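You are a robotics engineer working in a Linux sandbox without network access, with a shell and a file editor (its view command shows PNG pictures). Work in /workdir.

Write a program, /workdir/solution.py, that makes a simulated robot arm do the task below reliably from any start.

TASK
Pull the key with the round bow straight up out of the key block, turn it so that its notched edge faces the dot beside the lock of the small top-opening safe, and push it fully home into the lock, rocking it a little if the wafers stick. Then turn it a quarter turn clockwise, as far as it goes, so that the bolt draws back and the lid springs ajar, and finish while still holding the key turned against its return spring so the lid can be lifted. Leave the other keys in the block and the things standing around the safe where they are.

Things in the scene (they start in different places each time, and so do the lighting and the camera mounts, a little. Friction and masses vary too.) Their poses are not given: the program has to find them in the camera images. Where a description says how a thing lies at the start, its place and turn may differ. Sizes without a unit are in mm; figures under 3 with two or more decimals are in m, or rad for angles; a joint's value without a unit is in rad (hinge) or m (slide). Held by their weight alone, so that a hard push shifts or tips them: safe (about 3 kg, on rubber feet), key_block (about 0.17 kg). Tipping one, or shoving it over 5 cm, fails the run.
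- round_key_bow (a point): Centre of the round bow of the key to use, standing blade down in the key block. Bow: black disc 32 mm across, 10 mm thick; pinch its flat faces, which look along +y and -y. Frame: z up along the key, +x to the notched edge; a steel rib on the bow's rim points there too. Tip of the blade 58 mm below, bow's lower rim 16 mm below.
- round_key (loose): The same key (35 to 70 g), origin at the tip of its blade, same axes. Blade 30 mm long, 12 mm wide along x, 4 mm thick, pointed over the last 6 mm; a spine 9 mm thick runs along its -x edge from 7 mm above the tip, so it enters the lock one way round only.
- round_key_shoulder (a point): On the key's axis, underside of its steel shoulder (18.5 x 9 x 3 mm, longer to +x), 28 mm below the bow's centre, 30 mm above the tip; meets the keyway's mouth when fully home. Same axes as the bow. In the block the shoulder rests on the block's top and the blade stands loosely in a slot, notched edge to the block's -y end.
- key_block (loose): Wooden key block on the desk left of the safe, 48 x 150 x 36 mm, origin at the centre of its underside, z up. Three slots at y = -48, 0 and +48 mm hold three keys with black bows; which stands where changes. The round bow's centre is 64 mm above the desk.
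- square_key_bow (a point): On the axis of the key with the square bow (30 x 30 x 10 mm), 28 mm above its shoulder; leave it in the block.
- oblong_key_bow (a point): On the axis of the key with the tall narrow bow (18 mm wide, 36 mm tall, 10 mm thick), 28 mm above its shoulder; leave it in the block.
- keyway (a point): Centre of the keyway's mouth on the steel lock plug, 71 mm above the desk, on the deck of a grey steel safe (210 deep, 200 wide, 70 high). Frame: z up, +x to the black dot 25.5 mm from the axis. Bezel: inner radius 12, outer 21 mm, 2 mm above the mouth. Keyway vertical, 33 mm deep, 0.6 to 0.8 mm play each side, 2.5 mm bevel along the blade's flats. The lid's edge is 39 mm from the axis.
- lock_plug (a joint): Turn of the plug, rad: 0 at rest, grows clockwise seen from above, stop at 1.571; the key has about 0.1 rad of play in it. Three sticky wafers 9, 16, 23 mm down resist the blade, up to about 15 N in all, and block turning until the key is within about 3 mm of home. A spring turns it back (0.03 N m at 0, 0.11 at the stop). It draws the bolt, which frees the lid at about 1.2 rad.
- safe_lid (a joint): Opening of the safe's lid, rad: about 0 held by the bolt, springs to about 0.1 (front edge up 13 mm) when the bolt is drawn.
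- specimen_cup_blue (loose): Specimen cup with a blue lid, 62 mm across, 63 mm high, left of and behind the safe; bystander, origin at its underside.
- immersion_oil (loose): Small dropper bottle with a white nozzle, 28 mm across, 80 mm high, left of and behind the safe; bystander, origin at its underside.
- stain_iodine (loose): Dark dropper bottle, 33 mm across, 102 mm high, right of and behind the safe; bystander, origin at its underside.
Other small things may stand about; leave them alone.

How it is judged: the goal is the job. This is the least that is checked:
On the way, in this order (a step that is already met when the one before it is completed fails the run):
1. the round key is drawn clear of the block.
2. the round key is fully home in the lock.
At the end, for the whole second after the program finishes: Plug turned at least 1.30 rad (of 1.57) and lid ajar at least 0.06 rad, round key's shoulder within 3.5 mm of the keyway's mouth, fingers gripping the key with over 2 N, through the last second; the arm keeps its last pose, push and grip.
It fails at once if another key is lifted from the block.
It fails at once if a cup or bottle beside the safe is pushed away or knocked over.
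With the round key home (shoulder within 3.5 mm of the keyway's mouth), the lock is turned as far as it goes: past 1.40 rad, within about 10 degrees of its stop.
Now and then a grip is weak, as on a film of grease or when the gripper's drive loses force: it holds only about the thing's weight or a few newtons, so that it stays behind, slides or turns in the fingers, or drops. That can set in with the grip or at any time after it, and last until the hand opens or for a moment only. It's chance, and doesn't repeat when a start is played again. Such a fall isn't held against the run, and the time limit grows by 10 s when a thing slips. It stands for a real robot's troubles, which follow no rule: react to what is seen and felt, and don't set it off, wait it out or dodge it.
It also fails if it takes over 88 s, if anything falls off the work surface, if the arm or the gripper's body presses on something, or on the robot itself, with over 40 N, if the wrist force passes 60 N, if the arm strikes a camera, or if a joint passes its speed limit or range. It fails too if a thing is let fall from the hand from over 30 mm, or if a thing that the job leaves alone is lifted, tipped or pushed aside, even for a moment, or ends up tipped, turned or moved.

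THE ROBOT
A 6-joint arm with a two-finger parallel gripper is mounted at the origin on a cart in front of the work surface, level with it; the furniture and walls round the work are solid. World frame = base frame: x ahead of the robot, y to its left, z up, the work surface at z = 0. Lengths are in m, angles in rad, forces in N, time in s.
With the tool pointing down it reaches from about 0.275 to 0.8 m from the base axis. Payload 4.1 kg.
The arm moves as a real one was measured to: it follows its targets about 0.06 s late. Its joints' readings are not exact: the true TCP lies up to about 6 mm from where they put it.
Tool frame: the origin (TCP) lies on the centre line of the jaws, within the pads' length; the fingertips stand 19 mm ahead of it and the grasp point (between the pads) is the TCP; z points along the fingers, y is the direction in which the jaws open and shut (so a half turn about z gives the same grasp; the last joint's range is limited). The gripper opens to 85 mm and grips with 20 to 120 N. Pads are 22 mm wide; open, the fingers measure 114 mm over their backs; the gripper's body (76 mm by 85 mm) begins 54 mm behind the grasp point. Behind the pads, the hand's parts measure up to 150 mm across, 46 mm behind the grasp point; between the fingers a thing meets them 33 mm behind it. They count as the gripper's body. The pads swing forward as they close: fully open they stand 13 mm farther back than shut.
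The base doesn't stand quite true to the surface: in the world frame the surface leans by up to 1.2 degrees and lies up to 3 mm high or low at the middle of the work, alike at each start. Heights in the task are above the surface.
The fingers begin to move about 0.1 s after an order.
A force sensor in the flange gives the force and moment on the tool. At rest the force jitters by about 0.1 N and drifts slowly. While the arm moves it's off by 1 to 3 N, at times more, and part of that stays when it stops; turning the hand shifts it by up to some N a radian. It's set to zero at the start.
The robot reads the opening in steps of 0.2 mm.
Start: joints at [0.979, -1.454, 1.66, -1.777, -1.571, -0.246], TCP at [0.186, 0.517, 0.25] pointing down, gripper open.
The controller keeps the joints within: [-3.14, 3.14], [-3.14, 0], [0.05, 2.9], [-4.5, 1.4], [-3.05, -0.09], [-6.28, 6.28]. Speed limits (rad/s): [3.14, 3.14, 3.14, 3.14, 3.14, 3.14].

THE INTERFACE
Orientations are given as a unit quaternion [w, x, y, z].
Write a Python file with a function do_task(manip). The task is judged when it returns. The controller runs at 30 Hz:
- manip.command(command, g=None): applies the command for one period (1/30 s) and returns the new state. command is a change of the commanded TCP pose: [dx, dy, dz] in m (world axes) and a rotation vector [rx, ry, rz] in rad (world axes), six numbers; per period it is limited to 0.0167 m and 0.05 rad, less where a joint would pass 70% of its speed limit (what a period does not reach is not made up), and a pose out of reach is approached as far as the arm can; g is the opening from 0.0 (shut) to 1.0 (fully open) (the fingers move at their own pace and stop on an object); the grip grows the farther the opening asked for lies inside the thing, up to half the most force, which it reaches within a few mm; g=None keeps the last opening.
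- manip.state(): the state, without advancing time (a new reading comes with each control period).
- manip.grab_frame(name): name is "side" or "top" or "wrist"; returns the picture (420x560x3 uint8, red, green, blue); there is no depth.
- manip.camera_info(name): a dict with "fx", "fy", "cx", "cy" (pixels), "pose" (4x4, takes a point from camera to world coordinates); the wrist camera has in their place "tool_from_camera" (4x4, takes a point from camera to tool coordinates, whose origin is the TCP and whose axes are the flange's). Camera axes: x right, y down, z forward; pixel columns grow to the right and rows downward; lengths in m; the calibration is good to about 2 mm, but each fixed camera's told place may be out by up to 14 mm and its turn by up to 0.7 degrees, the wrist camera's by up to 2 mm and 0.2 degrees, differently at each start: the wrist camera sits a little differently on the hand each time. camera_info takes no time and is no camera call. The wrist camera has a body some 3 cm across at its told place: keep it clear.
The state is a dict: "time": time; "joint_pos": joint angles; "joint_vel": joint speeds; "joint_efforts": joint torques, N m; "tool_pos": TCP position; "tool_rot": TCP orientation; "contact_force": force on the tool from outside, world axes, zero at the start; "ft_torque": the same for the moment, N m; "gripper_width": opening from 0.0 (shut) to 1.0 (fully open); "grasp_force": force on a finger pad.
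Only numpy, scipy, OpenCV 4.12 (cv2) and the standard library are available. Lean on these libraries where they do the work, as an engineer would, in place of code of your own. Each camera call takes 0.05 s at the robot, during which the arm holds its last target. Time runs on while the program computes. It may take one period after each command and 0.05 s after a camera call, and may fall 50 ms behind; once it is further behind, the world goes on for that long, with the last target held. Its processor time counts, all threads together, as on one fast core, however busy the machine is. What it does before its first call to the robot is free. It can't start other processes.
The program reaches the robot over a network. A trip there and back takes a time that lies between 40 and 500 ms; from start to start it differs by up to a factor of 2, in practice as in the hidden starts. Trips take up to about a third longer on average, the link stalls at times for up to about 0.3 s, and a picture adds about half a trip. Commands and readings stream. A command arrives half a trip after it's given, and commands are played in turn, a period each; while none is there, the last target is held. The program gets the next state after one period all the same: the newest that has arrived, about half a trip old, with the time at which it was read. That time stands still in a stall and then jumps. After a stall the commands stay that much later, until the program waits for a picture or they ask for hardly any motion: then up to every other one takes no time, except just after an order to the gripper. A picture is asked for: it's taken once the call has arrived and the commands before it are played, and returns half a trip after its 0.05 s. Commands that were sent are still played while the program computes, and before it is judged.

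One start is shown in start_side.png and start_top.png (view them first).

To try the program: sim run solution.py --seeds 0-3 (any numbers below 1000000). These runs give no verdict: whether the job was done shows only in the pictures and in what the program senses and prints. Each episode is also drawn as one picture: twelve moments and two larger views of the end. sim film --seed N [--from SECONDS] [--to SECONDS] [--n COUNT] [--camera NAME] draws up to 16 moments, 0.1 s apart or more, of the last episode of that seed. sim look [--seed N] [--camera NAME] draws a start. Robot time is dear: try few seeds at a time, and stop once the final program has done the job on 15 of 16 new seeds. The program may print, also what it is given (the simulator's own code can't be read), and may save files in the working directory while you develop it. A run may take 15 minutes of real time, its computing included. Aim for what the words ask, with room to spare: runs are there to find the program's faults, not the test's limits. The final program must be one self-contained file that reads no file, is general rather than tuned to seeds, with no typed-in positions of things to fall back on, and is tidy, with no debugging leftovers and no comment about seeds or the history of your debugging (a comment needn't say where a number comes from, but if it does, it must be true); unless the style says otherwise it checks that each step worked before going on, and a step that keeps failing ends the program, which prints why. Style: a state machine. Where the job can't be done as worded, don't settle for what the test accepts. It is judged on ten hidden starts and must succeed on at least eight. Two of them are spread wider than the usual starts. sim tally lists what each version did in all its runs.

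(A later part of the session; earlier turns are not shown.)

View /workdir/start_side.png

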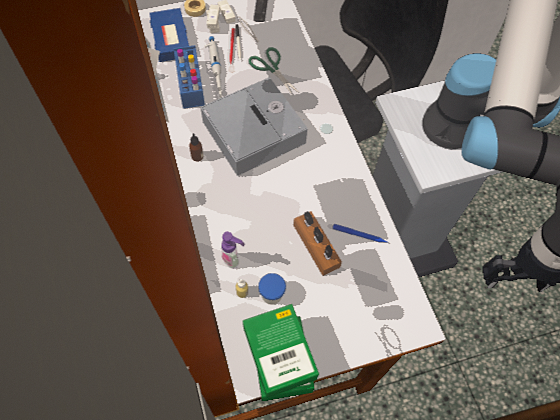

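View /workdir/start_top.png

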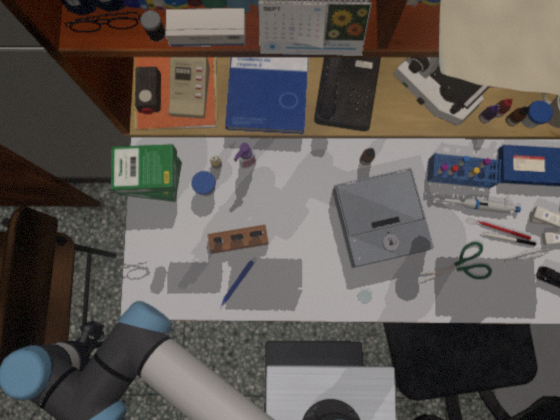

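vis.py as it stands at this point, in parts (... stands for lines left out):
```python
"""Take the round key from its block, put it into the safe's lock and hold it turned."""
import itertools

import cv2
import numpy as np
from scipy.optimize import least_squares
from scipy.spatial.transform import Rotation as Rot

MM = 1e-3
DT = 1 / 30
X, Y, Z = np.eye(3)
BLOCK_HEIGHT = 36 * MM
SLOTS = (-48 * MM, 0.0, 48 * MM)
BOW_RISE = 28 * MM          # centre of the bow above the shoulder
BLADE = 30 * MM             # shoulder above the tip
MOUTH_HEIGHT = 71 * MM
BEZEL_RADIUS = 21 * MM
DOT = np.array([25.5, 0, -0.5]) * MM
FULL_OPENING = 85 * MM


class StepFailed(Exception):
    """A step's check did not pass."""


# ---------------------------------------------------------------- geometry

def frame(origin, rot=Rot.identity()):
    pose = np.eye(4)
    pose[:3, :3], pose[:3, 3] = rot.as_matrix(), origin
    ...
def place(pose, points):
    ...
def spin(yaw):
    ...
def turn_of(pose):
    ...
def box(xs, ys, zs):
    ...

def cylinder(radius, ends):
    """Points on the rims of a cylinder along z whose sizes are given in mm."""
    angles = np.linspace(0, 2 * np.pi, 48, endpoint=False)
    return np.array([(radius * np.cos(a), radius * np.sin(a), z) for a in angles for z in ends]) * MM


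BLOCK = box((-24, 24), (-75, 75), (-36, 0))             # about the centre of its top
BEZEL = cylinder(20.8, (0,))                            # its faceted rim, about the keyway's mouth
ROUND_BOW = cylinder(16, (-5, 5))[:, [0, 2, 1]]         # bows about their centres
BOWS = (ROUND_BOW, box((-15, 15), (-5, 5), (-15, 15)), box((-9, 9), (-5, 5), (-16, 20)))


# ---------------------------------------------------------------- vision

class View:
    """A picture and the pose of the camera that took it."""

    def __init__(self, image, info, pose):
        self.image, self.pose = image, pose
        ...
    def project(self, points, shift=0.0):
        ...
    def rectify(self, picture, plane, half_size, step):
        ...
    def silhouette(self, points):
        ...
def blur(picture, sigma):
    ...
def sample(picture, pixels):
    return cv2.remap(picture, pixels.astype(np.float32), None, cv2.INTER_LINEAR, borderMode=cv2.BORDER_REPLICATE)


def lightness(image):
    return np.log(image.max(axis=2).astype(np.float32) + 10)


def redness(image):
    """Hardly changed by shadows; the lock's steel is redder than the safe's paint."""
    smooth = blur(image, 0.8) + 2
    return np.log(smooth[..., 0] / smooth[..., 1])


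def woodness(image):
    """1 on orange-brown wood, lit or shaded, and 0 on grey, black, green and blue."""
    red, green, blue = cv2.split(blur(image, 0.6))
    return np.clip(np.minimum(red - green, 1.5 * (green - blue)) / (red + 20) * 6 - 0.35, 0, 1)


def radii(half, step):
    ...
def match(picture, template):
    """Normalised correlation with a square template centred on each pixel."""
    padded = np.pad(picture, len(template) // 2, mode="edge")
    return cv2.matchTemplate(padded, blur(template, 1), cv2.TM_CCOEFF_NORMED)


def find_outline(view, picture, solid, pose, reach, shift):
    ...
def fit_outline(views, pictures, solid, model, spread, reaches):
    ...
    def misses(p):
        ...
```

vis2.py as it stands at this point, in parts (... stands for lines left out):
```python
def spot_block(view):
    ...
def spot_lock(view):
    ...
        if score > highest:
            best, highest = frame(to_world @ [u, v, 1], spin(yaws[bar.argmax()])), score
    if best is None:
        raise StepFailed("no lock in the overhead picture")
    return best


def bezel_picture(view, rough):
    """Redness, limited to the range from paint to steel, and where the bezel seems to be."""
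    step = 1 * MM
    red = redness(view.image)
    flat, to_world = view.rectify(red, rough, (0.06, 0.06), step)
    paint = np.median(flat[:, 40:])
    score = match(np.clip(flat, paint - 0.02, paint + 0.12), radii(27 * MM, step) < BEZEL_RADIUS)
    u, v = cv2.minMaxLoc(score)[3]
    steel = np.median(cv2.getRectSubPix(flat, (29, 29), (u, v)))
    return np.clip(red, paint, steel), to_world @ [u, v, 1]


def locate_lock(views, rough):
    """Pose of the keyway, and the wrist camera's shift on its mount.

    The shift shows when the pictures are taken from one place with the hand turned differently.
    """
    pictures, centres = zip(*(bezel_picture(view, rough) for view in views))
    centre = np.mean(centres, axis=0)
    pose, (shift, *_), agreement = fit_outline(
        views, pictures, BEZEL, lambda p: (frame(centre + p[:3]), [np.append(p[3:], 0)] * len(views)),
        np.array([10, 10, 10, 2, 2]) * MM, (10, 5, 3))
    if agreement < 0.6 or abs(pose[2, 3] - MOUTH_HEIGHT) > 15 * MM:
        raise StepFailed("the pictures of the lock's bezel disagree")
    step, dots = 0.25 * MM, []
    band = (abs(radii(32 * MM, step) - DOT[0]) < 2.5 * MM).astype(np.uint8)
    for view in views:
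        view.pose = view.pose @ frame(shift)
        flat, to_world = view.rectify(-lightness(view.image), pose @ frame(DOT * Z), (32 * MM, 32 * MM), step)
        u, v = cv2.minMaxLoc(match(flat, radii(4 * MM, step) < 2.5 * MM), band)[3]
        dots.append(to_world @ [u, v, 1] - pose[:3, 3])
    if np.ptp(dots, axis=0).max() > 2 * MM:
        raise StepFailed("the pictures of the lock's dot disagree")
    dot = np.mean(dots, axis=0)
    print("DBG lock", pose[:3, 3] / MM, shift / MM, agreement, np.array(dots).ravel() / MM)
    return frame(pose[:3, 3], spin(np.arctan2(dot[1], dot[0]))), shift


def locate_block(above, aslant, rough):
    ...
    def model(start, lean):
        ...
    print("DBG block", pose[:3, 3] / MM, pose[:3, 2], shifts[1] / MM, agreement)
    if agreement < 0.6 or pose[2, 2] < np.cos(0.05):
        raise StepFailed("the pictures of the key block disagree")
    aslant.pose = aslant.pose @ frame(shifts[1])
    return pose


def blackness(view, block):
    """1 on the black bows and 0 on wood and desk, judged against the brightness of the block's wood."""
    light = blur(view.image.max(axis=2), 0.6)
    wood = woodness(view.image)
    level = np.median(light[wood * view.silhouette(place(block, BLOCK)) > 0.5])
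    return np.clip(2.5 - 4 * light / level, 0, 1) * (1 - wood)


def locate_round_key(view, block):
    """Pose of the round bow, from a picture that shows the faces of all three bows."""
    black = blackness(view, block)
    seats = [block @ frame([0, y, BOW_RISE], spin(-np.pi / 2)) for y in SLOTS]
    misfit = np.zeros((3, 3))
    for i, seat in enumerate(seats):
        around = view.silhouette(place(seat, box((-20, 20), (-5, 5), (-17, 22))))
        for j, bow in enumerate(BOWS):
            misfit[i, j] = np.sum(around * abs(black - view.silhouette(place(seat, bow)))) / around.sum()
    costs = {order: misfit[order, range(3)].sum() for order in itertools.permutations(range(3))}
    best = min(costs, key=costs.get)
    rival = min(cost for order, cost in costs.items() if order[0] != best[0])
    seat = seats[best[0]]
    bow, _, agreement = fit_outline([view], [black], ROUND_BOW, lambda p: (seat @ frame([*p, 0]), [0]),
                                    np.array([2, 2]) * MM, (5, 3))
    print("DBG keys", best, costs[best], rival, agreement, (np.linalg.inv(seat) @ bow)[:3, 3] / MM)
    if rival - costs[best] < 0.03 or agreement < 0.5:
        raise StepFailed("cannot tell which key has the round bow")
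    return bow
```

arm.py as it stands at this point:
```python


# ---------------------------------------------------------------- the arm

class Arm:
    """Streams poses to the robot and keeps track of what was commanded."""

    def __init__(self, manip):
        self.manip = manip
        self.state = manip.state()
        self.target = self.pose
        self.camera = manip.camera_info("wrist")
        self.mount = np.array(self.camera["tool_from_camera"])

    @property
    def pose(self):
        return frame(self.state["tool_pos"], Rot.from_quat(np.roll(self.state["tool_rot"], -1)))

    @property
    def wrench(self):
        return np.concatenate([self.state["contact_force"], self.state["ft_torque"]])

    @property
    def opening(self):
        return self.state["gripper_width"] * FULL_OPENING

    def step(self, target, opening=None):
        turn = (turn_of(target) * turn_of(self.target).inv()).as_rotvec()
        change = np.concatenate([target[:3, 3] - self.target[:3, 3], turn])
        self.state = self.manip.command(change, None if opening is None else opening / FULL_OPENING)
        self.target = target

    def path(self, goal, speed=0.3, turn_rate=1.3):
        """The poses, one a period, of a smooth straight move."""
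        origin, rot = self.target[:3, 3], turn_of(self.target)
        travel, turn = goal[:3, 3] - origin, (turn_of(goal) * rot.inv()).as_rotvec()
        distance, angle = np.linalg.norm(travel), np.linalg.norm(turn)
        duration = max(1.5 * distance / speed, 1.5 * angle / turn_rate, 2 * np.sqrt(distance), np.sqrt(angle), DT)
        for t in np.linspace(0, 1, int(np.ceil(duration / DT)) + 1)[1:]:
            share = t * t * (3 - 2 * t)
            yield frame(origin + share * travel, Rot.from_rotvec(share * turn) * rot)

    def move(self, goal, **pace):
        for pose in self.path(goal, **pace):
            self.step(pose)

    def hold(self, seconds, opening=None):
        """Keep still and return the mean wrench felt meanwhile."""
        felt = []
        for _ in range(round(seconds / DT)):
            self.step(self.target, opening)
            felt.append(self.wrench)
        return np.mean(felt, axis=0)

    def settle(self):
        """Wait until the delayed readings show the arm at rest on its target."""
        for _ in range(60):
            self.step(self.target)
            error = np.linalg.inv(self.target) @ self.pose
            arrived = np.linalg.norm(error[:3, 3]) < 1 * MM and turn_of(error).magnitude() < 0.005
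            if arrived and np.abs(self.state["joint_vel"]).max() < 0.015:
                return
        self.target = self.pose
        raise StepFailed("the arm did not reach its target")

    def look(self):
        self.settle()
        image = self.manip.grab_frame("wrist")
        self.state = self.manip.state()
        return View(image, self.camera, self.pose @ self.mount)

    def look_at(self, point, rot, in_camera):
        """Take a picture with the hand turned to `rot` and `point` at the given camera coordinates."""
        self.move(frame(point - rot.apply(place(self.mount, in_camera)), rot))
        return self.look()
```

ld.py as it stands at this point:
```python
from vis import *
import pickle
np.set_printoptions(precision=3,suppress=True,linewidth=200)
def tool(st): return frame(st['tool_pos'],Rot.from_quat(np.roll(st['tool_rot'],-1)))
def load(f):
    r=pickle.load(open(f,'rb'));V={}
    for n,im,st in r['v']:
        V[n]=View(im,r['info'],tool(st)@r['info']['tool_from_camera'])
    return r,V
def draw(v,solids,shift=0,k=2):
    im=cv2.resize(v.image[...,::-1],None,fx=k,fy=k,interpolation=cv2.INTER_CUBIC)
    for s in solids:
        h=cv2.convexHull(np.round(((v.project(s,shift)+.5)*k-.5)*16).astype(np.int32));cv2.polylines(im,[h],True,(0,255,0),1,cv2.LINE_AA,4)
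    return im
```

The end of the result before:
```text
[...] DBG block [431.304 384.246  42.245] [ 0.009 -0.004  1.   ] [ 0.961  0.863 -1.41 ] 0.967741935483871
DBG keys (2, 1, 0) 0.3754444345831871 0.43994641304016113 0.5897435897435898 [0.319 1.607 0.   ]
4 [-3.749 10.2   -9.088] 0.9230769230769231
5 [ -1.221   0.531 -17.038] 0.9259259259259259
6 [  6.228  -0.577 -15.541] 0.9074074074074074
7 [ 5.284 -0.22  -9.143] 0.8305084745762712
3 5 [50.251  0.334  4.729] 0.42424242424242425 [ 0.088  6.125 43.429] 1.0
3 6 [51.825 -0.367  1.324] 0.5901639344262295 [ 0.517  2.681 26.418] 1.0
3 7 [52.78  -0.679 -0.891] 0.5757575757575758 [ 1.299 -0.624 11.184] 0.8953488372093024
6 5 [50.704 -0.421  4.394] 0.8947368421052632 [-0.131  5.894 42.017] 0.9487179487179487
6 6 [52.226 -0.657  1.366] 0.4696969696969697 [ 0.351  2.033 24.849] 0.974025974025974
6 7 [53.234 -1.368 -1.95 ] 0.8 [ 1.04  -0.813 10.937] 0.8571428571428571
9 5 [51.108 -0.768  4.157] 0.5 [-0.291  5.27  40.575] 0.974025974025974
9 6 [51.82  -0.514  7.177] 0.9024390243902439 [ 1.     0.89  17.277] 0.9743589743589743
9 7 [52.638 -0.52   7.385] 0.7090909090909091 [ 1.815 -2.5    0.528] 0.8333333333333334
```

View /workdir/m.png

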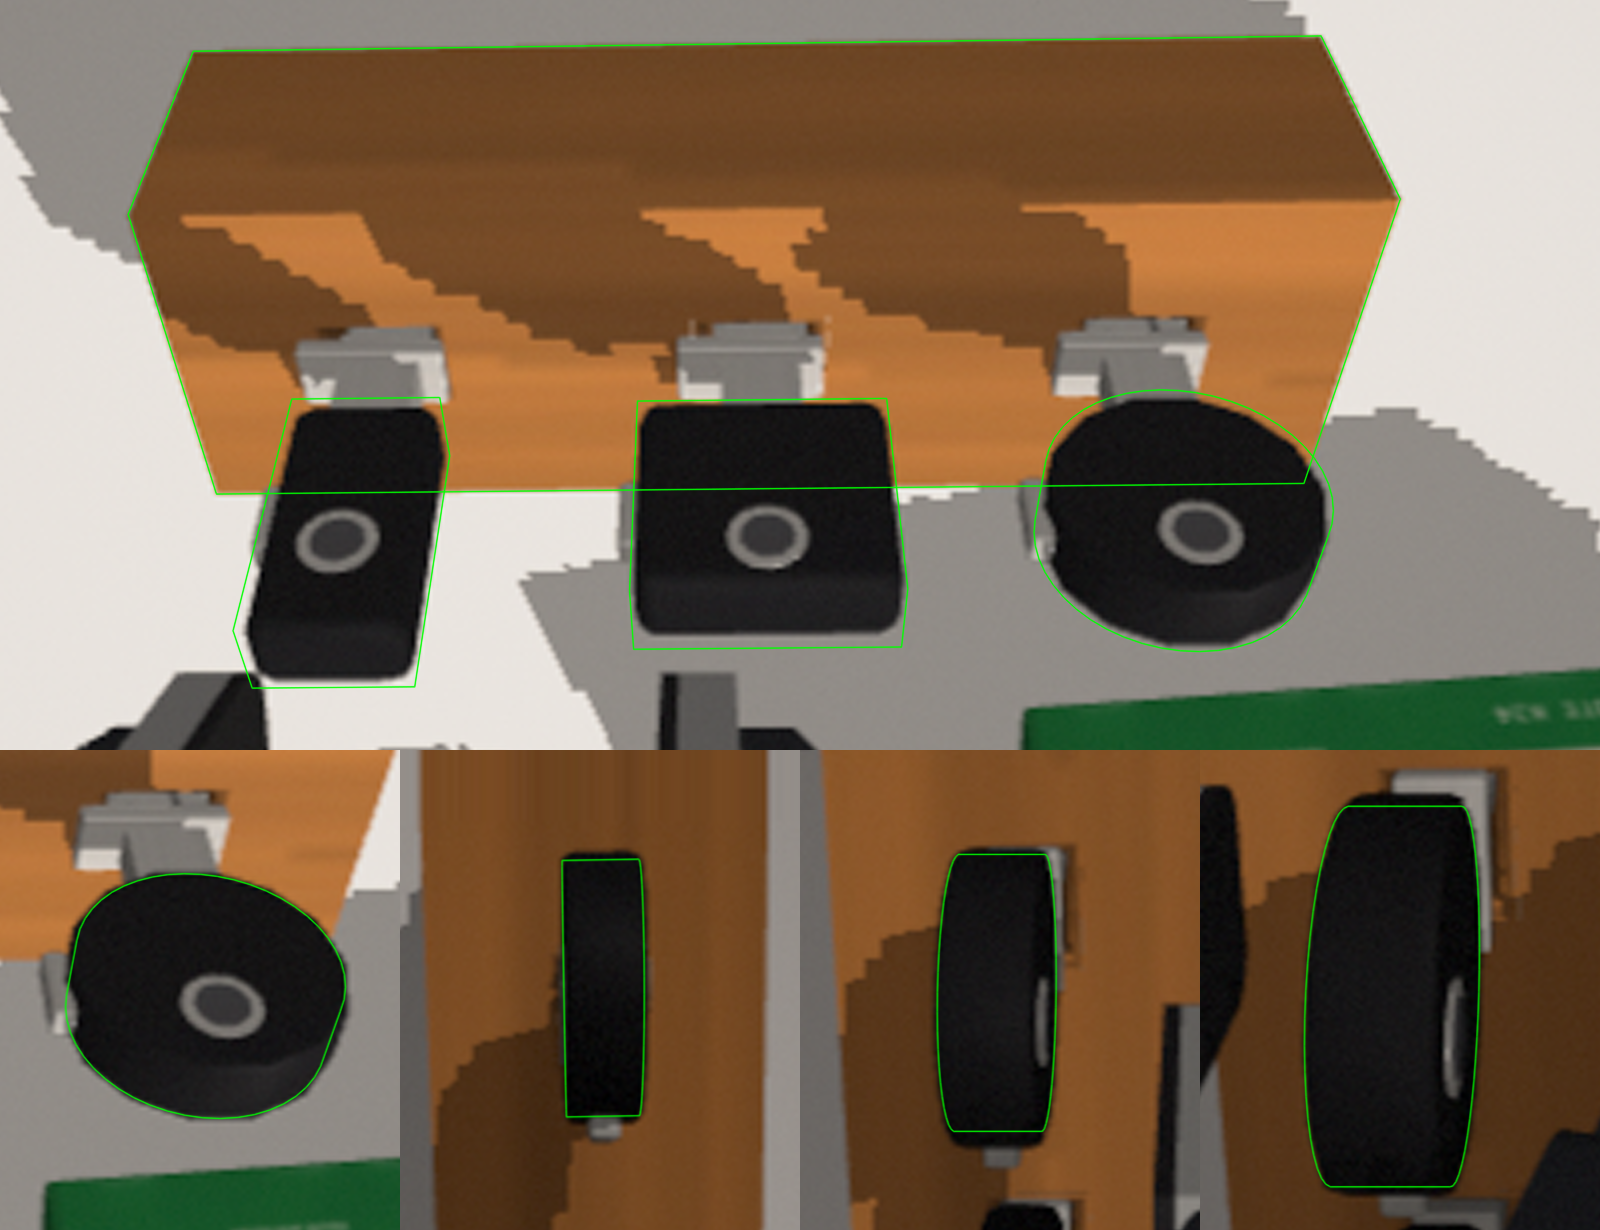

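```bash
cd /workdir; python3 - <<'E'
s=open('vis.py').read()
a=s.index('BLOCK = box');b=s.index('# ---------------------------------------------------------------- vision')
s=s[:a]+'''def padded(solid, radius):
    """The solid grown by `radius` mm all round, which rounds its edges."""
    directions = np.array([d for d in itertools.product((-1, 0, 1), repeat=3) if any(d)])
    ball = radius * MM * directions / np.linalg.norm(directions, axis=1, keepdims=True)
    return (solid[:, None] + ball).reshape(-1, 3)


# Convex solids: the block about the centre of its top, the bows (round, square, oblong)
# about the point BOW_RISE above their shoulders, the safe's parts about the keyway's mouth.
BLOCK = box((-24, 24), (-75, 75), (-36, 0))
ROUND_BOW = np.vstack([cylinder(15.8, (-3.6, 3.6)), cylinder(14.6, (-4.9, 4.9))])[:, [0, 2, 1]]
BOWS = (ROUND_BOW, padded(box((-12.5, 12.5), (-2.5, 2.5), (-12.5, 12.5)), 2.5),
        padded(box((-6.5, 6.5), (-2.5, 2.5), (-13, 18)), 2.5))
BEZEL = cylinder(20.8, (0,))
HANDLE = box((46, 58), (-35, 35), (-2, 7))
HINGE = np.array([168, 0, -2]) * MM


'''+s[b:]
s=s.replace('''    padded = np.pad(picture, len(template) // 2, mode="edge")
    return cv2.matchTemplate(padded,''','''    framed = np.pad(picture, len(template) // 2, mode="edge")
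    return cv2.matchTemplate(framed,''')
open('vis.py','w').write(s)
s=open('vis2.py').read()
a=s.index('def locate_round_key')
s=s[:a]+'''def find_round_key(view, block):
    """Where the round bow should be, from a picture that shows the faces of all three bows."""
    black = blackness(view, block)
    seats = [block @ frame([0, y, BOW_RISE], spin(-np.pi / 2)) for y in SLOTS]
    misfit = np.zeros((3, 3))
    for i, seat in enumerate(seats):
        around = view.silhouette(place(seat, box((-18, 18), (-5, 5), (-17, 22))))
        for j, bow in enumerate(BOWS):
            misfit[i, j] = np.sum(around * abs(black - view.silhouette(place(seat, bow)))) / around.sum()
    costs = {order: misfit[order, range(3)].sum() for order in itertools.permutations(range(3))}
    best = min(costs, key=costs.get)
    rival = min(cost for order, cost in costs.items() if order[0] != best[0])
    print("DBG keys", best, np.array([costs[best], rival - costs[best]]))
    if rival - costs[best] < 0.02:
        raise StepFailed("cannot tell which key has the round bow")
    return seats[best[0]]


def locate_bow(view, seat, block):
    """Pose of the round bow standing in the block, seen from above."""
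    bow, _, agreement = fit_outline([view], [blackness(view, block)], ROUND_BOW,
                                    lambda p: (seat @ frame([*p, 0]), [0]), np.array([3, 3]) * MM, (8, 4, 3))
    print("DBG bow", (np.linalg.inv(seat) @ bow)[:3, 3] / MM, round(agreement, 2))
    if agreement < 0.5:
        raise StepFailed("the round bow is not seen at its slot")
    return bow


def face_rib(view, bow):
    """The bow's pose with +x towards the narrow rib that sticks out from its rim, seen from above."""
    step = 0.25 * MM
    wood, _ = view.rectify(woodness(view.image), bow, (20 * MM, 4 * MM), step)
    narrow = (wood[:3].mean(axis=0) + wood[-3:].mean(axis=0)) / 2 - wood[13:20].mean(axis=0)
    rib = (narrow[-20:].sum() - narrow[:20].sum()) * step
    print("DBG rib", rib / MM)
    if abs(rib) < 0.3 * MM:
        raise StepFailed("cannot tell which way the key's rib points")
    return bow if rib > 0 else bow @ frame(0, spin(np.pi))


def bow_sightline(view, expected):
    """The line of sight that grazes the held bow, as (n, d): its centre c lies on n . c = d.

    `view` is in tool coordinates. An edge that suits the `expected` centre is preferred.
    """
    points = np.array([(x, 2, 6) for x in np.arange(2, 28, 0.1)]) * MM
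    darkness = sample(np.exp(-lightness(view.image)), view.project(points)[None])
    edge = -np.gradient(blur(darkness, 3).ravel())
    normals = np.cross(Y, points - view.pose[:3, 3])
    normals /= np.linalg.norm(normals, axis=1, keepdims=True)
    offsets = np.sum(normals * points, axis=1) - ROUND_BOW.max()
    best = np.argmax(edge * np.where(abs(offsets - normals @ expected) < 1 * MM, 2, 1))
    return normals[best], offsets[best]


def spine_offset(view):
    """How far along the tool's x the end of the held key's spine is from its usual place, seen against wood."""
    offsets = np.arange(-4, 6, 0.1) * MM
    points = SPINE_END + offsets[:, None] * X + np.array([-3, 3])[:, None, None] * MM * Y
    beyond = sample(woodness(view.image), view.project(points)).mean(axis=0) > 0.5
    return offsets[beyond.argmax()] if beyond.any() and not beyond[0] else None


def lid_opening(view, lock):
    """Angle of the lid, from the outline of its handle."""
    def swung(p):
        return lock @ frame(HINGE, Rot.from_rotvec((0.05 + p[0]) * Y)) @ frame(-HINGE), [0]

    pose, _, agreement = fit_outline([view], [-lightness(view.image)], HANDLE, swung, np.array([0.1]), (14, 8, 4))
    print("DBG lid", agreement)
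    return turn_of(np.linalg.inv(lock) @ pose).as_rotvec()[1]
'''
open('vis2.py','w').write(s)
s=open('vis.py').read()
s=s.replace('''FULL_OPENING = 85 * MM
''','''SPINE_END = np.array([6, 0, 51]) * MM       # lower outer edge of the held key's spine, in the tool frame

HAND = Rot.from_rotvec(np.pi * Y)           # tool axes in the key's frame: the camera is on the spine's side
FULL_OPENING = 85 * MM
NARROW_OPENING = 36 * MM
FIRM_GRIP = 15.0            # N on a pad
SLIDE_LIMIT = 3 * MM        # more movement of the key in the fingers counts as a slip
SEATING_FORCE = 22.0        # N, well above what the wafers resist with
HOLDING_FORCE = 8.0         # N, keeps the key home while it turns
STOP_TORQUE = 0.3           # N m, well above the return spring's
TIME_LIMIT = 88.0
MAX_FAILURES = 3            # of any one state
''')
open('vis.py','w').write(s)
E
cat > task.py <<'E'


# ---------------------------------------------------------------- the task

class Task:
    """The state machine: each state does one step, checks it and returns the next state."""

    def __init__(self, manip):
        self.manip, self.arm = manip, Arm(manip)
        self.block = None           # centre of the block's top
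        self.lock = None            # the keyway's mouth
        self.bow = None             # the round bow as it stands in the block
        self.socket = None          # mouth of the slot or keyway the key is going into, as corrected by touch
        self.grip = None            # the held bow in the tool frame
        self.tare = None            # wrench felt when nothing is touched
        self.depth = 0.0            # commanded depth of the key's tip in the socket
        self.angle = 0.0            # commanded clockwise turn of the key in the socket
        self.failures = Counter()

    def run(self):
        state = self.survey
        while state is not None:
            print("DBG >", state.__name__, round(self.arm.state["time"], 1))
            try:
                state = state()
            except StepFailed as failure:
                name = state.__name__
                self.failures[name] += 1
                if self.failures[name] >= MAX_FAILURES:
                    print(f"Giving up, {name} keeps failing: {failure}")
                    return
                print(f"{name} failed: {failure}")
                state = failure.recovery or state
        print("The key is home and held at the stop, and the lid is ajar.")

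    # ---- states

    def survey(self):
        info = self.manip.camera_info("top")
        view = View(self.manip.grab_frame("top"), info, np.array(info["pose"]))
        self.block, self.lock = spot_block(view), spot_lock(view)
        return self.measure_lock

    def measure_lock(self):
        """Measure from where the key will enter, turning only the last joint, so the arm's errors cancel."""
        arm = self.arm
        arm.move(self.lock @ frame(0.1 * Z, spin(-np.pi / 2) * HAND))
        lock, _ = locate_lock([arm.look()], self.lock)
        views = []
        for yaw in (-np.pi / 2, 0):
            arm.move(lock @ frame((BLADE + BOW_RISE) * Z, spin(yaw) * HAND))
            views.append(arm.look())
        self.lock, shift = locate_lock(views, lock)
        arm.mount = arm.mount @ frame(shift)
        arm.step(arm.target, NARROW_OPENING)
        arm.move(frame(0.04 * Z) @ arm.target)
        return self.measure_keys

    def measure_keys(self):
        centre, across = self.block[:3, 3], turn_of(self.block) * HAND
        aslant = self.arm.look_at(centre, across * Rot.from_rotvec(-0.5 * Y), (0, -0.03, 0.21))
        above = self.arm.look_at(centre, spin(-np.pi / 2) * across, (0, -0.033, 0.28))
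        self.block = locate_block(above, aslant, self.block)
        self.bow = face_rib(above, locate_bow(above, find_round_key(aslant, self.block), self.block))
        lean, _ = Rot.align_vectors([self.block[:3, 2]], [self.lock[:3, 2]])
        self.lock = frame(self.lock[:3, 3], lean * turn_of(self.lock))
        return self.grasp

    def grasp(self):
        arm = self.arm
        arm.open(NARROW_OPENING)
        arm.move(self.bow @ frame(45 * MM * Z, HAND))
        self.bow = locate_bow(arm.look(), self.bow, self.block)
        self.tare = arm.hold(0.1)
        self.socket, self.grip = self.bow @ frame(-BOW_RISE * Z), frame(0, HAND)
        self.move_key(BLADE, speed=0.08)
        arm.close()
        if not self.gripping():
            raise StepFailed("the fingers have no firm hold on the bow")
        normal, offset = bow_sightline(self.hand_view(), self.grip[:3, 3])
        self.grip[0, 3] = offset / normal[0]
        self.socket = self.socket @ frame(-self.grip[0, 3] * X)
        if abs(self.grip[0, 3]) > 4 * MM:
            raise StepFailed("the bow is not in the middle of the pads")
        return self.draw

    def draw(self):
        self.move_key(-10 * MM, speed=0.05)
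        view = self.hand_view()
        if not self.holding():
            raise StepFailed("the key stayed in the block", self.grasp)
        if self.key_slid(view) or not self.gripping():
            raise StepFailed("the key is slipping from the fingers", self.put_back)
        offset = spine_offset(view)
        if offset is None:
            raise StepFailed("the blade does not hang straight below the fingers", self.put_back)
        lean = (offset - self.grip[0, 3]) / SPINE_END[2]
        print("DBG inhand", np.array([self.grip[0, 3] / MM, offset / MM, lean]))
        self.grip = frame(self.grip[:3, 3], Rot.from_rotvec(lean * Y) * HAND)
        return self.carry

    def put_back(self):
        """Stand the key in its slot again for a fresh grip."""
        self.push(HOLDING_FORCE, speed=10 * MM, deepest=BLADE - 2 * MM)
        if self.holding() and self.depth < BLADE / 2:
            self.move_key(-3 * MM)
            raise StepFailed("the key does not go back into its slot")
        return self.grasp

    def carry(self):
        self.move_key(-65 * MM)
        self.socket = self.lock
        self.move_key(-30 * MM)
        return self.approach

    def approach(self):
        view = self.hand_view()
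        if not self.holding():
            raise StepFailed("the key has dropped from the fingers")
        self.key_slid(view)
        self.move_key(-3 * MM, speed=0.05)
        self.arm.settle()
        self.tare = self.arm.hold(0.2)
        return self.insert

    def insert(self):
        self.push(SEATING_FORCE, speed=5 * MM, deepest=BLADE + self.grip[2, 3] + 5 * MM)
        seated = self.load()[2] > SEATING_FORCE / 2
        print("DBG home", np.array([self.depth, self.reached()]) / MM, self.load(), (np.linalg.inv(self.lock) @ self.socket)[:3, 3] / MM)
        slid = self.key_slid(self.hand_view())
        depth = self.reached()
        if depth < 9 * MM:
            raise StepFailed("the key does not enter the keyway", self.withdraw)
        if slid or not self.gripping():
            raise StepFailed("the key slipped in the fingers", self.regrip)
        if not seated or depth < BLADE - 3 * MM:
            raise StepFailed(f"the key is not home at a depth of {depth / MM:.0f} mm", self.regrip)
        return self.turn

    def withdraw(self):
        """Back out and aim a little to one side or the other along the blade's width."""
        self.move_key(-5 * MM, speed=0.03)
        self.socket = self.lock @ frame((-1) ** self.failures["insert"] * 2 * MM * X)
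        return self.approach

    def regrip(self):
        """Let the key stand in the lock, unturned, and take it by the middle of its bow again."""
        self.angle = 0.0
        self.move_key(min(self.reached(), BLADE + 1 * MM) - 1 * MM)
        self.arm.open(20 * MM)
        self.grip = frame(0, HAND)
        self.socket = self.lock
        self.move_key(self.depth, speed=0.05)
        self.arm.settle()
        self.tare = self.arm.hold(0.1)
        self.arm.close()
        if not self.gripping():
            raise StepFailed("the fingers have no firm hold on the bow")
        return self.insert

    def turn(self):
        """Turn until the stop is felt, slowly where the plug may be blocked and where the stop is due."""
        while self.load()[5] < STOP_TORQUE and self.angle < 2.2 and self.gripping():
            self.angle += DT * np.interp(self.angle, (0.3, 0.5, 1.45, 1.7), (0.4, 0.9, 0.9, 0.2))
            self.depth += DT * np.clip((HOLDING_FORCE - self.load()[2]) * 0.08, -1, 0.3) * MM
            self.give_way()
            self.arm.step(self.hand_pose())
        self.arm.hold(0.4)
        return self.confirm

    def confirm(self):
        view = self.arm.look()
        lid = lid_opening(view, self.lock)
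        print("DBG end", np.array([self.angle, lid, self.reached() / MM]), self.load(), self.arm.state["grasp_force"])
        if self.key_slid(View(view.image, self.arm.camera, self.arm.mount)) or not self.gripping():
            raise StepFailed("the key slipped in the fingers", self.regrip)
        if self.angle < np.pi / 2 or self.load()[5] < 0.6 * STOP_TORQUE:
            raise StepFailed(f"the key is not at the stop after {self.angle:.2f} rad", self.regrip)
        if lid < 0.05:
            raise StepFailed("the lid has not sprung ajar", self.regrip)
        return None

    # ---- handling the held key

    def holding(self):
        return 6 * MM < self.arm.opening < 14 * MM

    def gripping(self):
        return self.holding() and self.arm.state["grasp_force"] > FIRM_GRIP

    def hand_view(self):
        return View(self.arm.look().image, self.arm.camera, self.arm.mount)

    def key_slid(self, view):
        """Whether the key has slid along the fingers; if so, take its new place into account."""
        centre = self.grip[:3, 3]
        normal, offset = bow_sightline(view, centre)
        slide = (offset - normal @ centre) / normal[2]
        print("DBG slide %.1f" % (slide / MM))
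        if abs(slide) < SLIDE_LIMIT:
            return False
        self.grip[2, 3] += slide
        self.depth += slide
        return True

    def hand_pose(self, rock=0.0):
        """Where the hand must be for the commanded depth and turn, rocked about the socket's mouth."""
        swing = frame(0, spin(-self.angle) * Rot.from_rotvec(rock * Y))
        return self.socket @ swing @ frame((BLADE + BOW_RISE - self.depth) * Z) @ np.linalg.inv(self.grip)

    def reached(self):
        """Depth of the key's tip according to the latest readings."""
        return BLADE + BOW_RISE - (np.linalg.inv(self.socket) @ self.arm.pose @ self.grip)[2, 3]

    def load(self):
        return self.arm.wrench - self.tare

    def move_key(self, depth, **pace):
        self.depth = depth
        self.arm.move(self.hand_pose(), **pace)

    def give_way(self):
        """Let the socket drift with the sideways force, slowly enough to stay stable over the link."""
        force = self.load()[:3] * (1, 1, 0)
        excess = force - np.clip(force, -2.5, 2.5)
        self.socket = frame(DT * np.clip(0.12 * excess, -1.5, 1.5) * MM) @ self.socket

    def push(self, force, speed, deepest):
        """Feed the key in, rocking it when it sticks, until `force` moves it no further."""
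        stuck_for, stuck_at, rocking = 0.0, -np.inf, 0.0
        for tick in range(round(20 / DT)):
            resistance, reached = self.load()[2] / force, self.reached()
            if resistance < 0.8 or reached > stuck_at + 0.4 * MM:
                stuck_for, stuck_at = 0.0, reached
            stuck_for += DT
            if stuck_for > 0.8 or self.depth >= deepest or not self.holding():
                break
            pace = speed if self.depth < BLADE - 2 * MM else 2 * MM
            pace = np.interp(resistance, (0.3, 0.7, 1, 2), (pace, 1 * MM, 0, -1.5 * MM))
            # Staying just ahead of the late readings bounds the force of an unforeseen contact.
            self.depth = min(self.depth + DT * pace, max(self.depth, reached + 1.8 * MM))
            rocking += 0.15 * ((resistance > 0.6) - rocking)
            self.give_way()
            self.arm.step(self.hand_pose(0.008 * rocking * np.sin(12 * tick * DT)))
        self.move_key(self.depth)


def do_task(manip):
    cv2.setNumThreads(1)
    Task(manip).run()
E
python3 - <<'E'
s=open('vis.py').read()
s=s.replace('import itertools\n','import itertools\nfrom collections import Counter\n').replace('''    """A step's check did not pass."""
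''','''    """A step's check did not pass; `recovery` is the state to go on with, if not the same one."""

    def __init__(self, reason, recovery=None):
        super().__init__(reason)
        self.recovery = recovery
''')
open('vis.py','w').write(s)
s=open('arm.py').read()
s=s.replace('''< 1 * MM and turn_of(error).magnitude() < 0.005''','''< 2.5 * MM and turn_of(error).magnitude() < 0.015''')
s=s.replace('''    def settle(self):''','''    def open(self, opening):
        for _ in range(60):
            self.step(self.target, opening)
            if abs(self.opening - opening) < 2 * MM:
                return
        raise StepFailed("the fingers did not open")

    def close(self):
        """Shut the fingers and wait until they have stopped."""
        openings = [self.opening]
        for _ in range(60):
            self.step(self.target, 0.0)
            openings.append(self.opening)
            if self.opening < 14 * MM and np.ptp(openings[-6:]) < 0.3 * MM:
                return

    def settle(self):''').replace('seconds, opening=None','seconds').replace('''            self.step(self.target, opening)
            felt''','''            self.step(self.target)
            felt''')
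open('arm.py','w').write(s)
E
cat vis.py vis2.py arm.py task.py > src.py; cat > go.sh <<'E'
cat src.py log.py > dev.py; sim run dev.py --seeds $1 | sed 's/^ *DBG//' | awk '/^ >/{printf "%s",$0;next}{print}'
E
sed -i 's/from vis import/from src import/' ld.py; sh go.sh 0-3
```

```text
seed 0: ran (40.53 s, 0.56 s of it while the program computed)
  peaks (forces smoothed over 0.04 s; joint_speed as a share of its limit): {'wrist_N': 22.01, 'joint_speed': 0.45}
  printed:
 > survey 0.0 > measure_lock 0.0 lock [484.823  29.689  71.617] [-0.025 -0.02   0.   ] 1.0 [25.5 -5.5 -0.5]
 lock [486.293  29.852  72.137] [ 0.909 -0.314  0.   ] 0.9791666666666666 [25.   -5.5  -0.5  24.5  -5.75 -0.5 ]
 > measure_keys 8.6 block [499.932 396.009  41.519] [ 0.008 -0.006  1.   ] [ 1.407  0.403 -0.795] 0.9921259842519685
 keys (2, 1, 0) [0.212 0.116]
 bow [0.133 0.425 0.   ] 0.86
 rib 2.8057692
 > grasp 13.8 bow [0.406 1.388 0.   ] 1.0
 > draw 17.6 slide -0.2
 inhand [ 0.181  0.1   -0.002]
 > carry 19.6 > approach 22.1 slide 0.0
 > insert 24.1 home [30.832 29.796] [-4.873  1.407 18.63   0.509  1.428  0.009] [-1.413 -0.321 -0.011]
 slide -0.2
 > turn 34.4 > confirm 38.6 lid 0.9012345679012346
 end [ 1.916  0.127 29.511] [ 6.966  2.89  10.498 -0.592  0.352  0.45 ] 64.4255805015564
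 slide -0.2
    The key is home and held at the stop, and the lid is ajar.
    log 82286
seed 1: ran (53.48 s, 0.62 s of it while the program computed)
  peaks (forces smoothed over 0.04 s; joint_speed as a share of its limit): {'wrist_N': 1.82, 'joint_speed': 0.4}
  printed:
 > survey 0.0 > measure_lock 0.0 lock [487.375 -33.013  70.322] [-0.002  0.021  0.   ] 0.8958333333333334 [25.    6.75 -0.5 ]
 lock [490.164 -32.037  70.499] [ 2.97 -0.19  0.  ] 0.8125 [25.    6.5  -0.5  24.5   6.25 -0.5 ]
 > measure_keys 9.2 block [466.375 250.15   41.944] [ 0.019 -0.006  1.   ] [ 1.603  1.586 -1.382] 0.9918032786885246
 keys (0, 2, 1) [0.771 0.033]
 bow [-0.124 -0.424  0.   ] 0.73
 rib -0.47910106
 > grasp 14.2 bow [-3.441  0.929  0.   ] 0.71
 > draw 21.1 slide -0.9
    draw failed: the blade does not hang straight below the fingers
 > put_back 23.1 > grasp 31.3 bow [-0.111  1.125  0.   ] 0.73
 > draw 35.5 slide 0.0
    draw failed: the blade does not hang straight below the fingers
 > put_back 37.6 > grasp 45.8 bow [-0.223  1.659  0.   ] 0.62
 > draw 50.0 slide -0.2
    Giving up, draw keeps failing: the blade does not hang straight below the fingers
    log 56120
seed 2: ran (38.69 s, 0.61 s of it while the program computed)
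  peaks (forces smoothed over 0.04 s; joint_speed as a share of its limit): {'wrist_N': 23.94, 'joint_speed': 0.58}
  printed:
 > survey 0.0 > measure_lock 0.0 lock [458.651  18.1    71.303] [ 0.005 -0.013  0.   ] 1.0 [25.5 -4.5 -0.5]
 lock [460.037  18.417  71.229] [ 1.036 -0.625  0.   ] 1.0 [25.5  -4.5  -0.5  24.75 -4.5  -0.5 ]
 > measure_keys 8.5 block [475.125 370.744  42.009] [ 0.012 -0.009  1.   ] [ 1.024  1.203 -1.155] 0.9910714285714286
 keys (1, 2, 0) [0.203 0.108]
 bow [-0.112  0.191  0.   ] 0.84
 rib 3.608622
 > grasp 13.6 bow [-0.38   0.481  0.   ] 0.74
 > draw 17.2 slide 0.0
 inhand [ 0.18   0.    -0.004]
 > carry 19.2 > approach 21.6 slide 0.0
 > insert 23.7 home [28.983 27.958] [-7.256  2.996 22.091  0.82   2.139  0.013] [-1.778 -0.314 -0.021]
 slide 0.0
 > turn 32.4 > confirm 36.8 lid 0.9156626506024096
 end [ 1.962  0.122 27.63 ] [ 5.312  1.706  8.608  1.108 -1.257  0.52 ] 64.19129490852356
 slide 0.2
    The key is home and held at the stop, and the lid is ajar.
    log 34882
seed 3: ran (25.32 s, 0.72 s of it while the program computed)
  peaks (forces smoothed over 0.04 s; joint_speed as a share of its limit): {'wrist_N': 2.32, 'joint_speed': 0.4}
  printed:
 > survey 0.0 > measure_lock 0.0 lock [448.029  14.412  72.123] [-0.007  0.008  0.   ] 1.0 [25.75  1.75 -0.5 ]
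 lock [450.054  13.535  72.944] [1.441 0.992 0.   ] 1.0 [25.75  2.   -0.5  25.25  1.5  -0.5 ]
 > measure_keys 8.4 block [428.979 369.095  42.095] [ 0.011 -0.004  1.   ] [ 1.064  0.323 -0.263] 1.0
 keys (0, 2, 1) [0.351 0.086]
 bow [ 0.7    0.369 -0.   ] 1.0
 rib -0.28537884
    measure_keys failed: cannot tell which way the key's rib points
 > measure_keys 13.3 block [429.191 369.032  41.968] [ 0.013 -0.004  1.   ] [1.117 0.171 0.017] 0.991304347826087
 keys (0, 2, 1) [0.333 0.089]
 bow [0.583 0.071 0.   ] 0.94
 rib -0.2470667
    measure_keys failed: cannot tell which way the key's rib points
 > measure_keys 18.7 block [429.156 369.017  41.918] [ 0.014 -0.004  1.   ] [ 1.1    0.09  -0.039] 1.0
 keys (0, 2, 1) [0.336 0.086]
 bow [ 0.665  0.015 -0.   ] 0.9
 rib -0.2958154
    Giving up, measure_keys keeps failing: cannot tell which way the key's rib points
    log 57696
seed 0 drawn, picture: /workdir/pics/film_9_0.png
seed 1 drawn, picture: /workdir/pics/film_9_1.png
seed 2 drawn, picture: /workdir/pics/film_9_2.png
seed 3 drawn, picture: /workdir/pics/film_9_3.png
4 run
```

```bash
cd /workdir; cat > sel.py <<'E'
import pickle,cv2,numpy as np,sys
im=[]
for a in sys.argv[1:]:
    f,ii=a.split(':');v=pickle.load(open(f'd/r{f}.pkl','rb'))['v'];im+=[v[int(i)][1][...,::-1] for i in ii.split(',')]
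while len(im)%3: im.append(im[0]*0)
cv2.imwrite('m.png',np.vstack([np.hstack(im[i:i+3]) for i in range(0,len(im),3)]))
E
python3 sel.py 56120:2,3,4,5,6,8 57696:4,5 34882:-1
```

View /workdir/m.png

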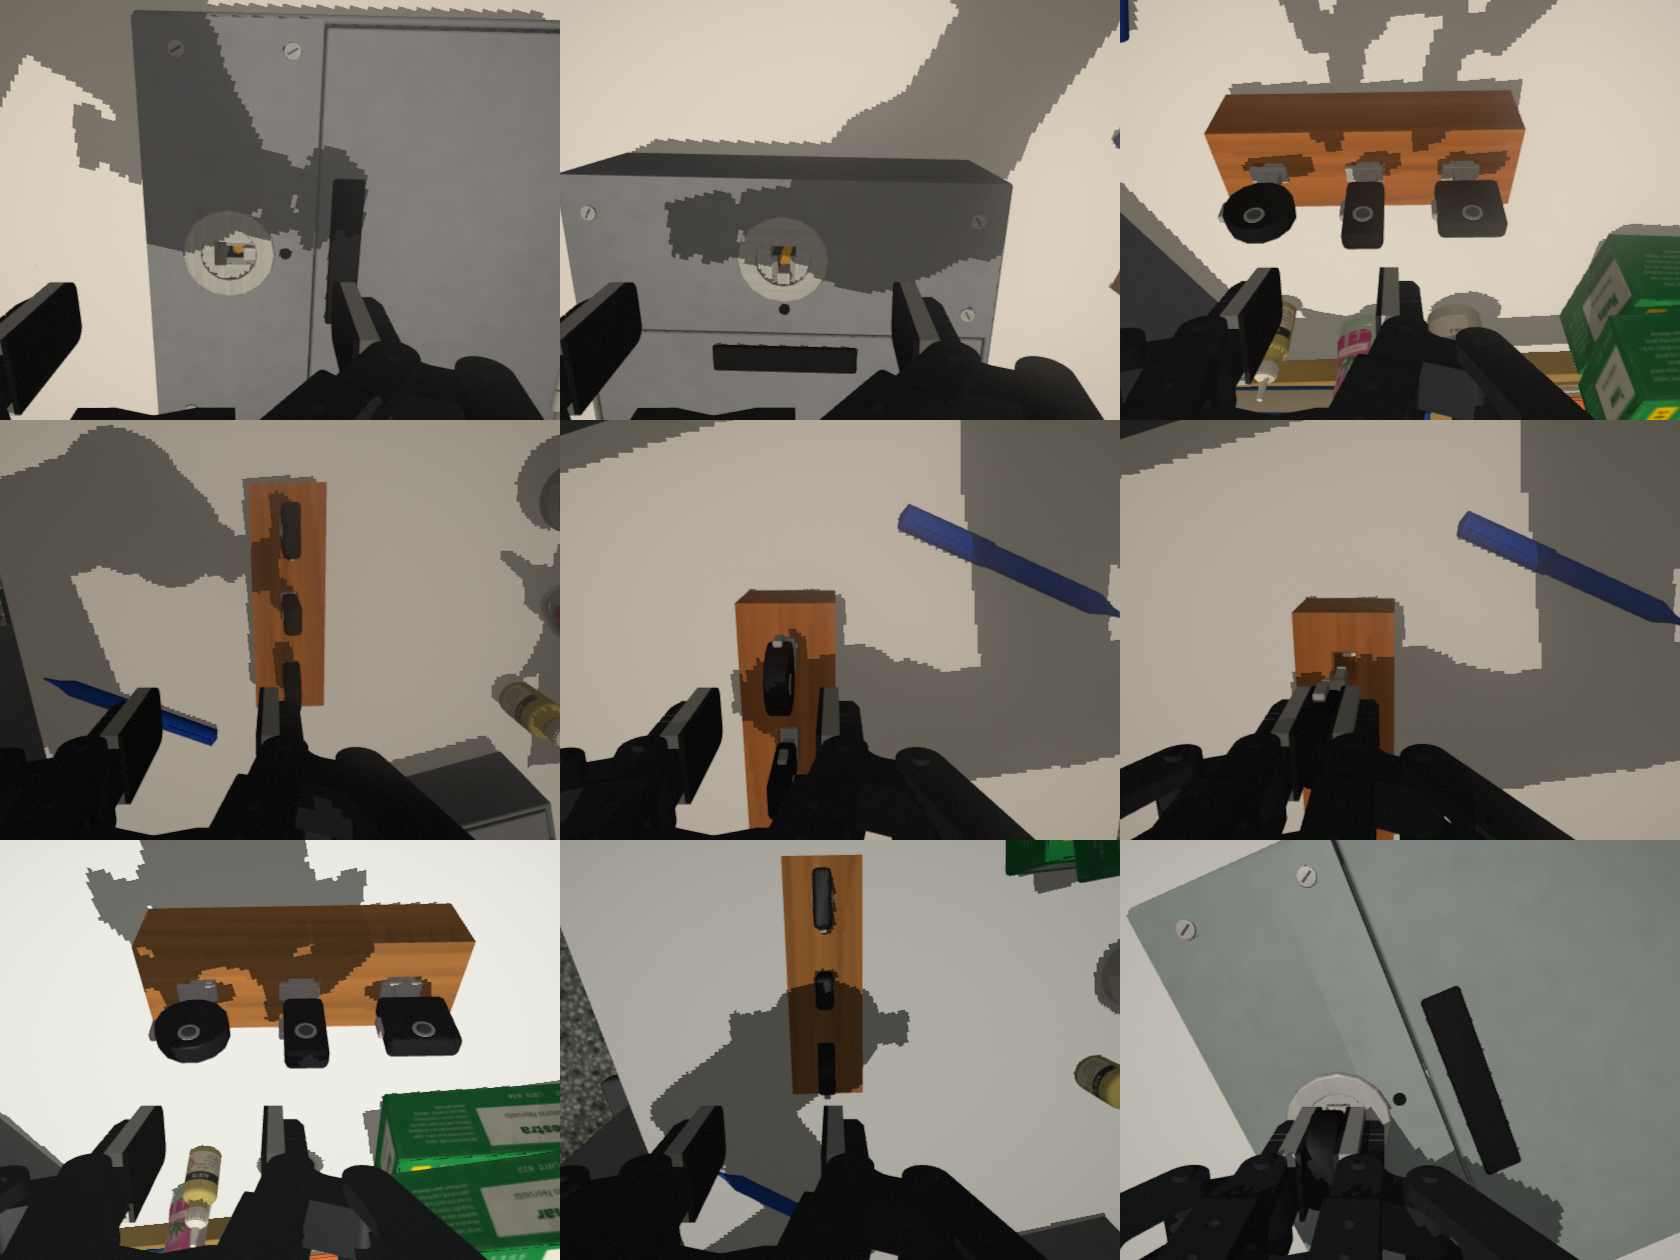

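```bash
cd /workdir; cat > ed.py <<'E'
class Ed:
    def __init__(s,f='src.py'): s.f=f;s.s=open(f).read()
    def r(s,a,b): assert s.s.count(a)==1,(a,s.s.count(a));s.s=s.s.replace(a,b)
    def cut(s,a,b,t): i=s.s.index(a);j=s.s.index(b,i);s.s=s.s[:i]+t+s.s[j:]
    def w(s): open(s.f,'w').write(s.s)
E
python3 - <<'E'
from ed import Ed
e=Ed()
e.cut('def redness','def woodness','')
e.r('1.5 * (green - blue)) / (red + 20) * 6 - 0.35','2.5 * (green - blue)) / (red + 20) * 6 - 0.4')
e.cut('def bezel_picture','def locate_lock','''def bezel_picture(view, rough):
    """A picture in which the bezel stands out from the paint, and roughly where the bezel is.

    The steel is lighter than the paint and of another tint; unlike lightness, tint survives shadows.
    """
    step = 0.5 * MM
    red, green, blue = cv2.split(np.log(blur(view.image, 0.8) + 5))
    channels = np.dstack([(red + green + blue) / 3, 2 * (red - green), 2 * (blue - green)])
    flat, to_world = view.rectify(channels, rough, (0.065, 0.065), step)
    radius = radii(26 * MM, step)
    disc = blur(radius < BEZEL_RADIUS, 1)
    slopes = np.gradient(blur(flat, 1), axis=(0, 1))
    steepness = np.hypot(*slopes) + 0.02
    votes = sum(cv2.filter2D(slope / steepness, -1, rim) for slope, rim in zip(slopes, np.gradient(disc)))
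    u, v = cv2.minMaxLoc(votes[..., 0] + np.hypot(votes[..., 1], votes[..., 2]))[3]
    tints = np.dstack([cv2.getRectSubPix(flat[..., i], radius.shape, (u, v)) for i in (1, 2)])
    steel, paint = (np.median(tints[abs(radius - r * MM) < 2 * MM], axis=0) for r in (18, 24))
    weights = 4 * (steel - paint) / (np.linalg.norm(steel - paint) + 0.1)
    return channels[..., 0] + channels[..., 1:] @ weights, to_world @ [u, v, 1]


''')
e.r('np.array([10, 10, 10, 2, 2]) * MM, (10, 5, 3))','np.array([10, 10, 10, 2, 2]) * MM, (8, 4, 2))')
e.r('cylinder(20.8, (0,))','cylinder(20.7, (0,))')
e.cut('def blackness','def find_round_key','''def blackness(view, seat):
    """1 on what is about as black as the bow standing at `seat`, and 0 on wood, steel and desk."""
    light = blur(view.image.max(axis=2), 0.6)
    black = np.percentile(light[view.silhouette(place(seat, ROUND_BOW)) > 0], 35)
    return np.clip((black + 38 - light) / 20, 0, 1) * (1 - woodness(view.image))


''')
e.r('''    black = blackness(view, block)
    seats''','''    seats''')
e.r('''        around = view''','''        black = blackness(view, seat)
        around = view''')
e.r('def locate_bow(view, seat, block)','def locate_bow(view, seat)');e.r('[blackness(view, block)]','[blackness(view, seat)]')
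e.cut('def face_rib','def bow_sightline','''def rib_faces_camera(view, bow):
    """Whether the light steel rib shows on the bow's black rim at -x, where it should not be."""
    points = np.array([[(-17, y, z) for z in range(0, 6)] for y in (-4, 0, 4)]) * MM
    left, middle, right = sample(lightness(view.image), view.project(place(bow, points))).mean(axis=1)
    print("DBG rib %.2f" % (middle - min(left, right)))
    return middle - min(left, right) > 0.5


''')
e.r('face_rib(above, locate_bow(above, find_round_key(aslant, self.block), self.block))','find_round_key(aslant, self.block)')
e.r('''        self.bow = locate_bow(arm.look(), self.bow, self.block)
''','''        view = arm.look()
        self.bow = locate_bow(view, self.bow)
        if rib_faces_camera(view, self.bow):
            self.bow = self.bow @ frame(0, spin(np.pi))
            raise StepFailed("the key stands the other way round")
''')
e.r('STOP_TORQUE = 0.3 ','STOP_TORQUE = 0.25');e.r('depth < BLADE - 3 * MM','depth < BLADE - 4 * MM')
e.r('(0, -0.033, 0.28)','(0, -0.04, 0.29)')
e.w()
E
cat > t7.py <<'E'
from ld import *
import sys,time
for f in sys.argv[1:]:
    print('==',f)
    r,V=load(f'd/r{f}.pkl');top=View(V[0].image,r['top'],r['top']['pose']);L0=spot_lock(top);B=spot_block(top)
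    t=time.time();L,_=locate_lock([V[1]],L0)
    G=[View(np.repeat(V[i].image[...,1:2],3,2),r['info'],V[i].pose) for i in (1,2,3)]
    L,sh=locate_lock([V[2],V[3]],L);print('grey:',round(time.time()-t,2))
    try: locate_lock(G[:1],L0);locate_lock(G[1:],L)
    except StepFailed as e: print(e)
    for i in range(4,len(V)): V[i].pose=V[i].pose@frame(sh)
    B=locate_block(V[5],V[4],B);K=find_round_key(V[4],B)
    if f=='56120': K=K@frame(0,spin(np.pi))
    K=locate_bow(V[6],K);rib_faces_camera(V[6],K)
E
python3 t7.py 89720 82286 56120 34882 57696
```

```text
== 89720
DBG lock [450.259  43.273  70.398] [0.011 0.01  0.   ] 1.0 [25.   -5.25 -0.5 ]
DBG lock [451.092  43.986  70.946] [ 0.812 -0.991  0.   ] 0.9583333333333334 [25.25 -5.25 -0.5  24.5  -5.25 -0.5 ]
grey: 0.17
DBG lock [449.949  42.246  66.825] [ 0.034 -0.004  0.   ] 1.0 [25.5  -5.25 -0.5 ]
DBG lock [451.091  43.983  68.032] [ 1.203 -2.242  0.   ] 0.9583333333333334 [25.75 -5.   -0.5  24.75 -5.25 -0.5 ]
DBG block [431.47  384.411  41.715] [ 0.01  -0.004  1.   ] [ 1.036  0.926 -1.095] 0.967479674796748
DBG keys (2, 1, 0) [0.271 0.106]
DBG bow [ 0.386  1.359 -0.   ] 0.81
DBG rib 0.01
== 82286
DBG lock [484.149  28.584  68.892] [ 0.008 -0.002  0.   ] 0.9791666666666666 [25.75 -5.   -0.5 ]
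DBG lock [486.249  29.725  70.632] [ 1.111 -1.137  0.   ] 0.9333333333333333 [25.5 -5.  -0.5 24.5 -5.5 -0.5]
grey: 0.17
DBG lock [483.806  28.021  67.086] [0.015 0.004 0.   ] 0.9791666666666666 [26.  -5.  -0.5]
DBG lock [486.241  29.657  69.282] [ 1.239 -1.601  0.   ] 0.9333333333333333 [25.5 -5.  -0.5 24.5 -5.5 -0.5]
DBG block [500.019 396.82   41.068] [ 0.008 -0.006  1.   ] [ 1.981  1.054 -0.417] 0.9921259842519685
DBG keys (2, 1, 0) [0.218 0.114]
DBG bow [0.665 1.793 0.   ] 1.0
DBG rib -0.04
== 56120
DBG lock [487.495 -34.483  67.262] [ 0.005 -0.01   0.   ] 1.0 [25.25  7.25 -0.5 ]
DBG lock [490.055 -32.112  70.775] [ 2.909 -0.202  0.   ] 0.9565217391304348 [25.    6.75 -0.5  24.5   6.25 -0.5 ]
grey: 0.16
DBG lock [487.555 -35.233  65.402] [ 0.029 -0.013  0.   ] 1.0 [25.25  7.25 -0.5 ]
DBG lock [490.107 -32.122  68.756] [ 3.212 -1.056  0.   ] 0.9565217391304348 [25.25  7.   -0.5  24.5   6.5  -0.5 ]
DBG block [466.317 250.158  41.574] [ 0.018 -0.006  1.   ] [ 1.667  1.318 -1.309] 0.9918032786885246
DBG keys (0, 2, 1) [0.348 0.084]
DBG bow [-3.231  0.913  0.   ] 0.89
DBG rib 0.65
== 34882
DBG lock [458.076  17.511  69.337] [ 0.002 -0.001  0.   ] 1.0 [25.75 -4.5  -0.5 ]
DBG lock [460.175  18.567  69.847] [ 1.382 -1.383  0.   ] 0.9565217391304348 [25.75 -4.25 -0.5  24.75 -4.5  -0.5 ]
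grey: 0.18
DBG lock [457.31   16.437  65.613] [ 0.004 -0.025  0.   ] 1.0 [26.25 -4.5  -0.5 ]
DBG lock [460.21   18.492  66.725] [ 1.734 -2.521  0.   ] 0.975609756097561 [26.   -4.25 -0.5  25.   -4.5  -0.5 ]
DBG block [475.633 371.333  41.592] [ 0.01  -0.008  1.   ] [ 1.363  1.959 -0.681] 1.0
DBG keys (1, 2, 0) [0.23  0.103]
DBG bow [-0.307  0.618  0.   ] 0.78
DBG rib -0.04
== 57696
DBG lock [448.097  14.566  72.812] [-0.01   0.007  0.   ] 1.0 [25.75  1.75 -0.5 ]
DBG lock [450.022  13.518  73.723] [1.345 1.242 0.   ] 0.9791666666666666 [25.75  2.   -0.5  25.25  1.5  -0.5 ]
grey: 0.17
DBG lock [447.866  13.992  70.855] [0.001 0.005 0.   ] 1.0 [26.   2.  -0.5]
DBG lock [450.031  13.511  72.234] [1.546 0.619 0.   ] 0.9791666666666666 [25.75  2.   -0.5  25.25  1.75 -0.5 ]
DBG block [428.818 368.881  41.904] [ 0.011 -0.004  1.   ] [ 0.878 -0.127 -0.288] 1.0
DBG keys (0, 2, 1) [0.233 0.106]
DBG bow [ 0.923  0.609 -0.   ] 0.88
DBG rib 0.37
```

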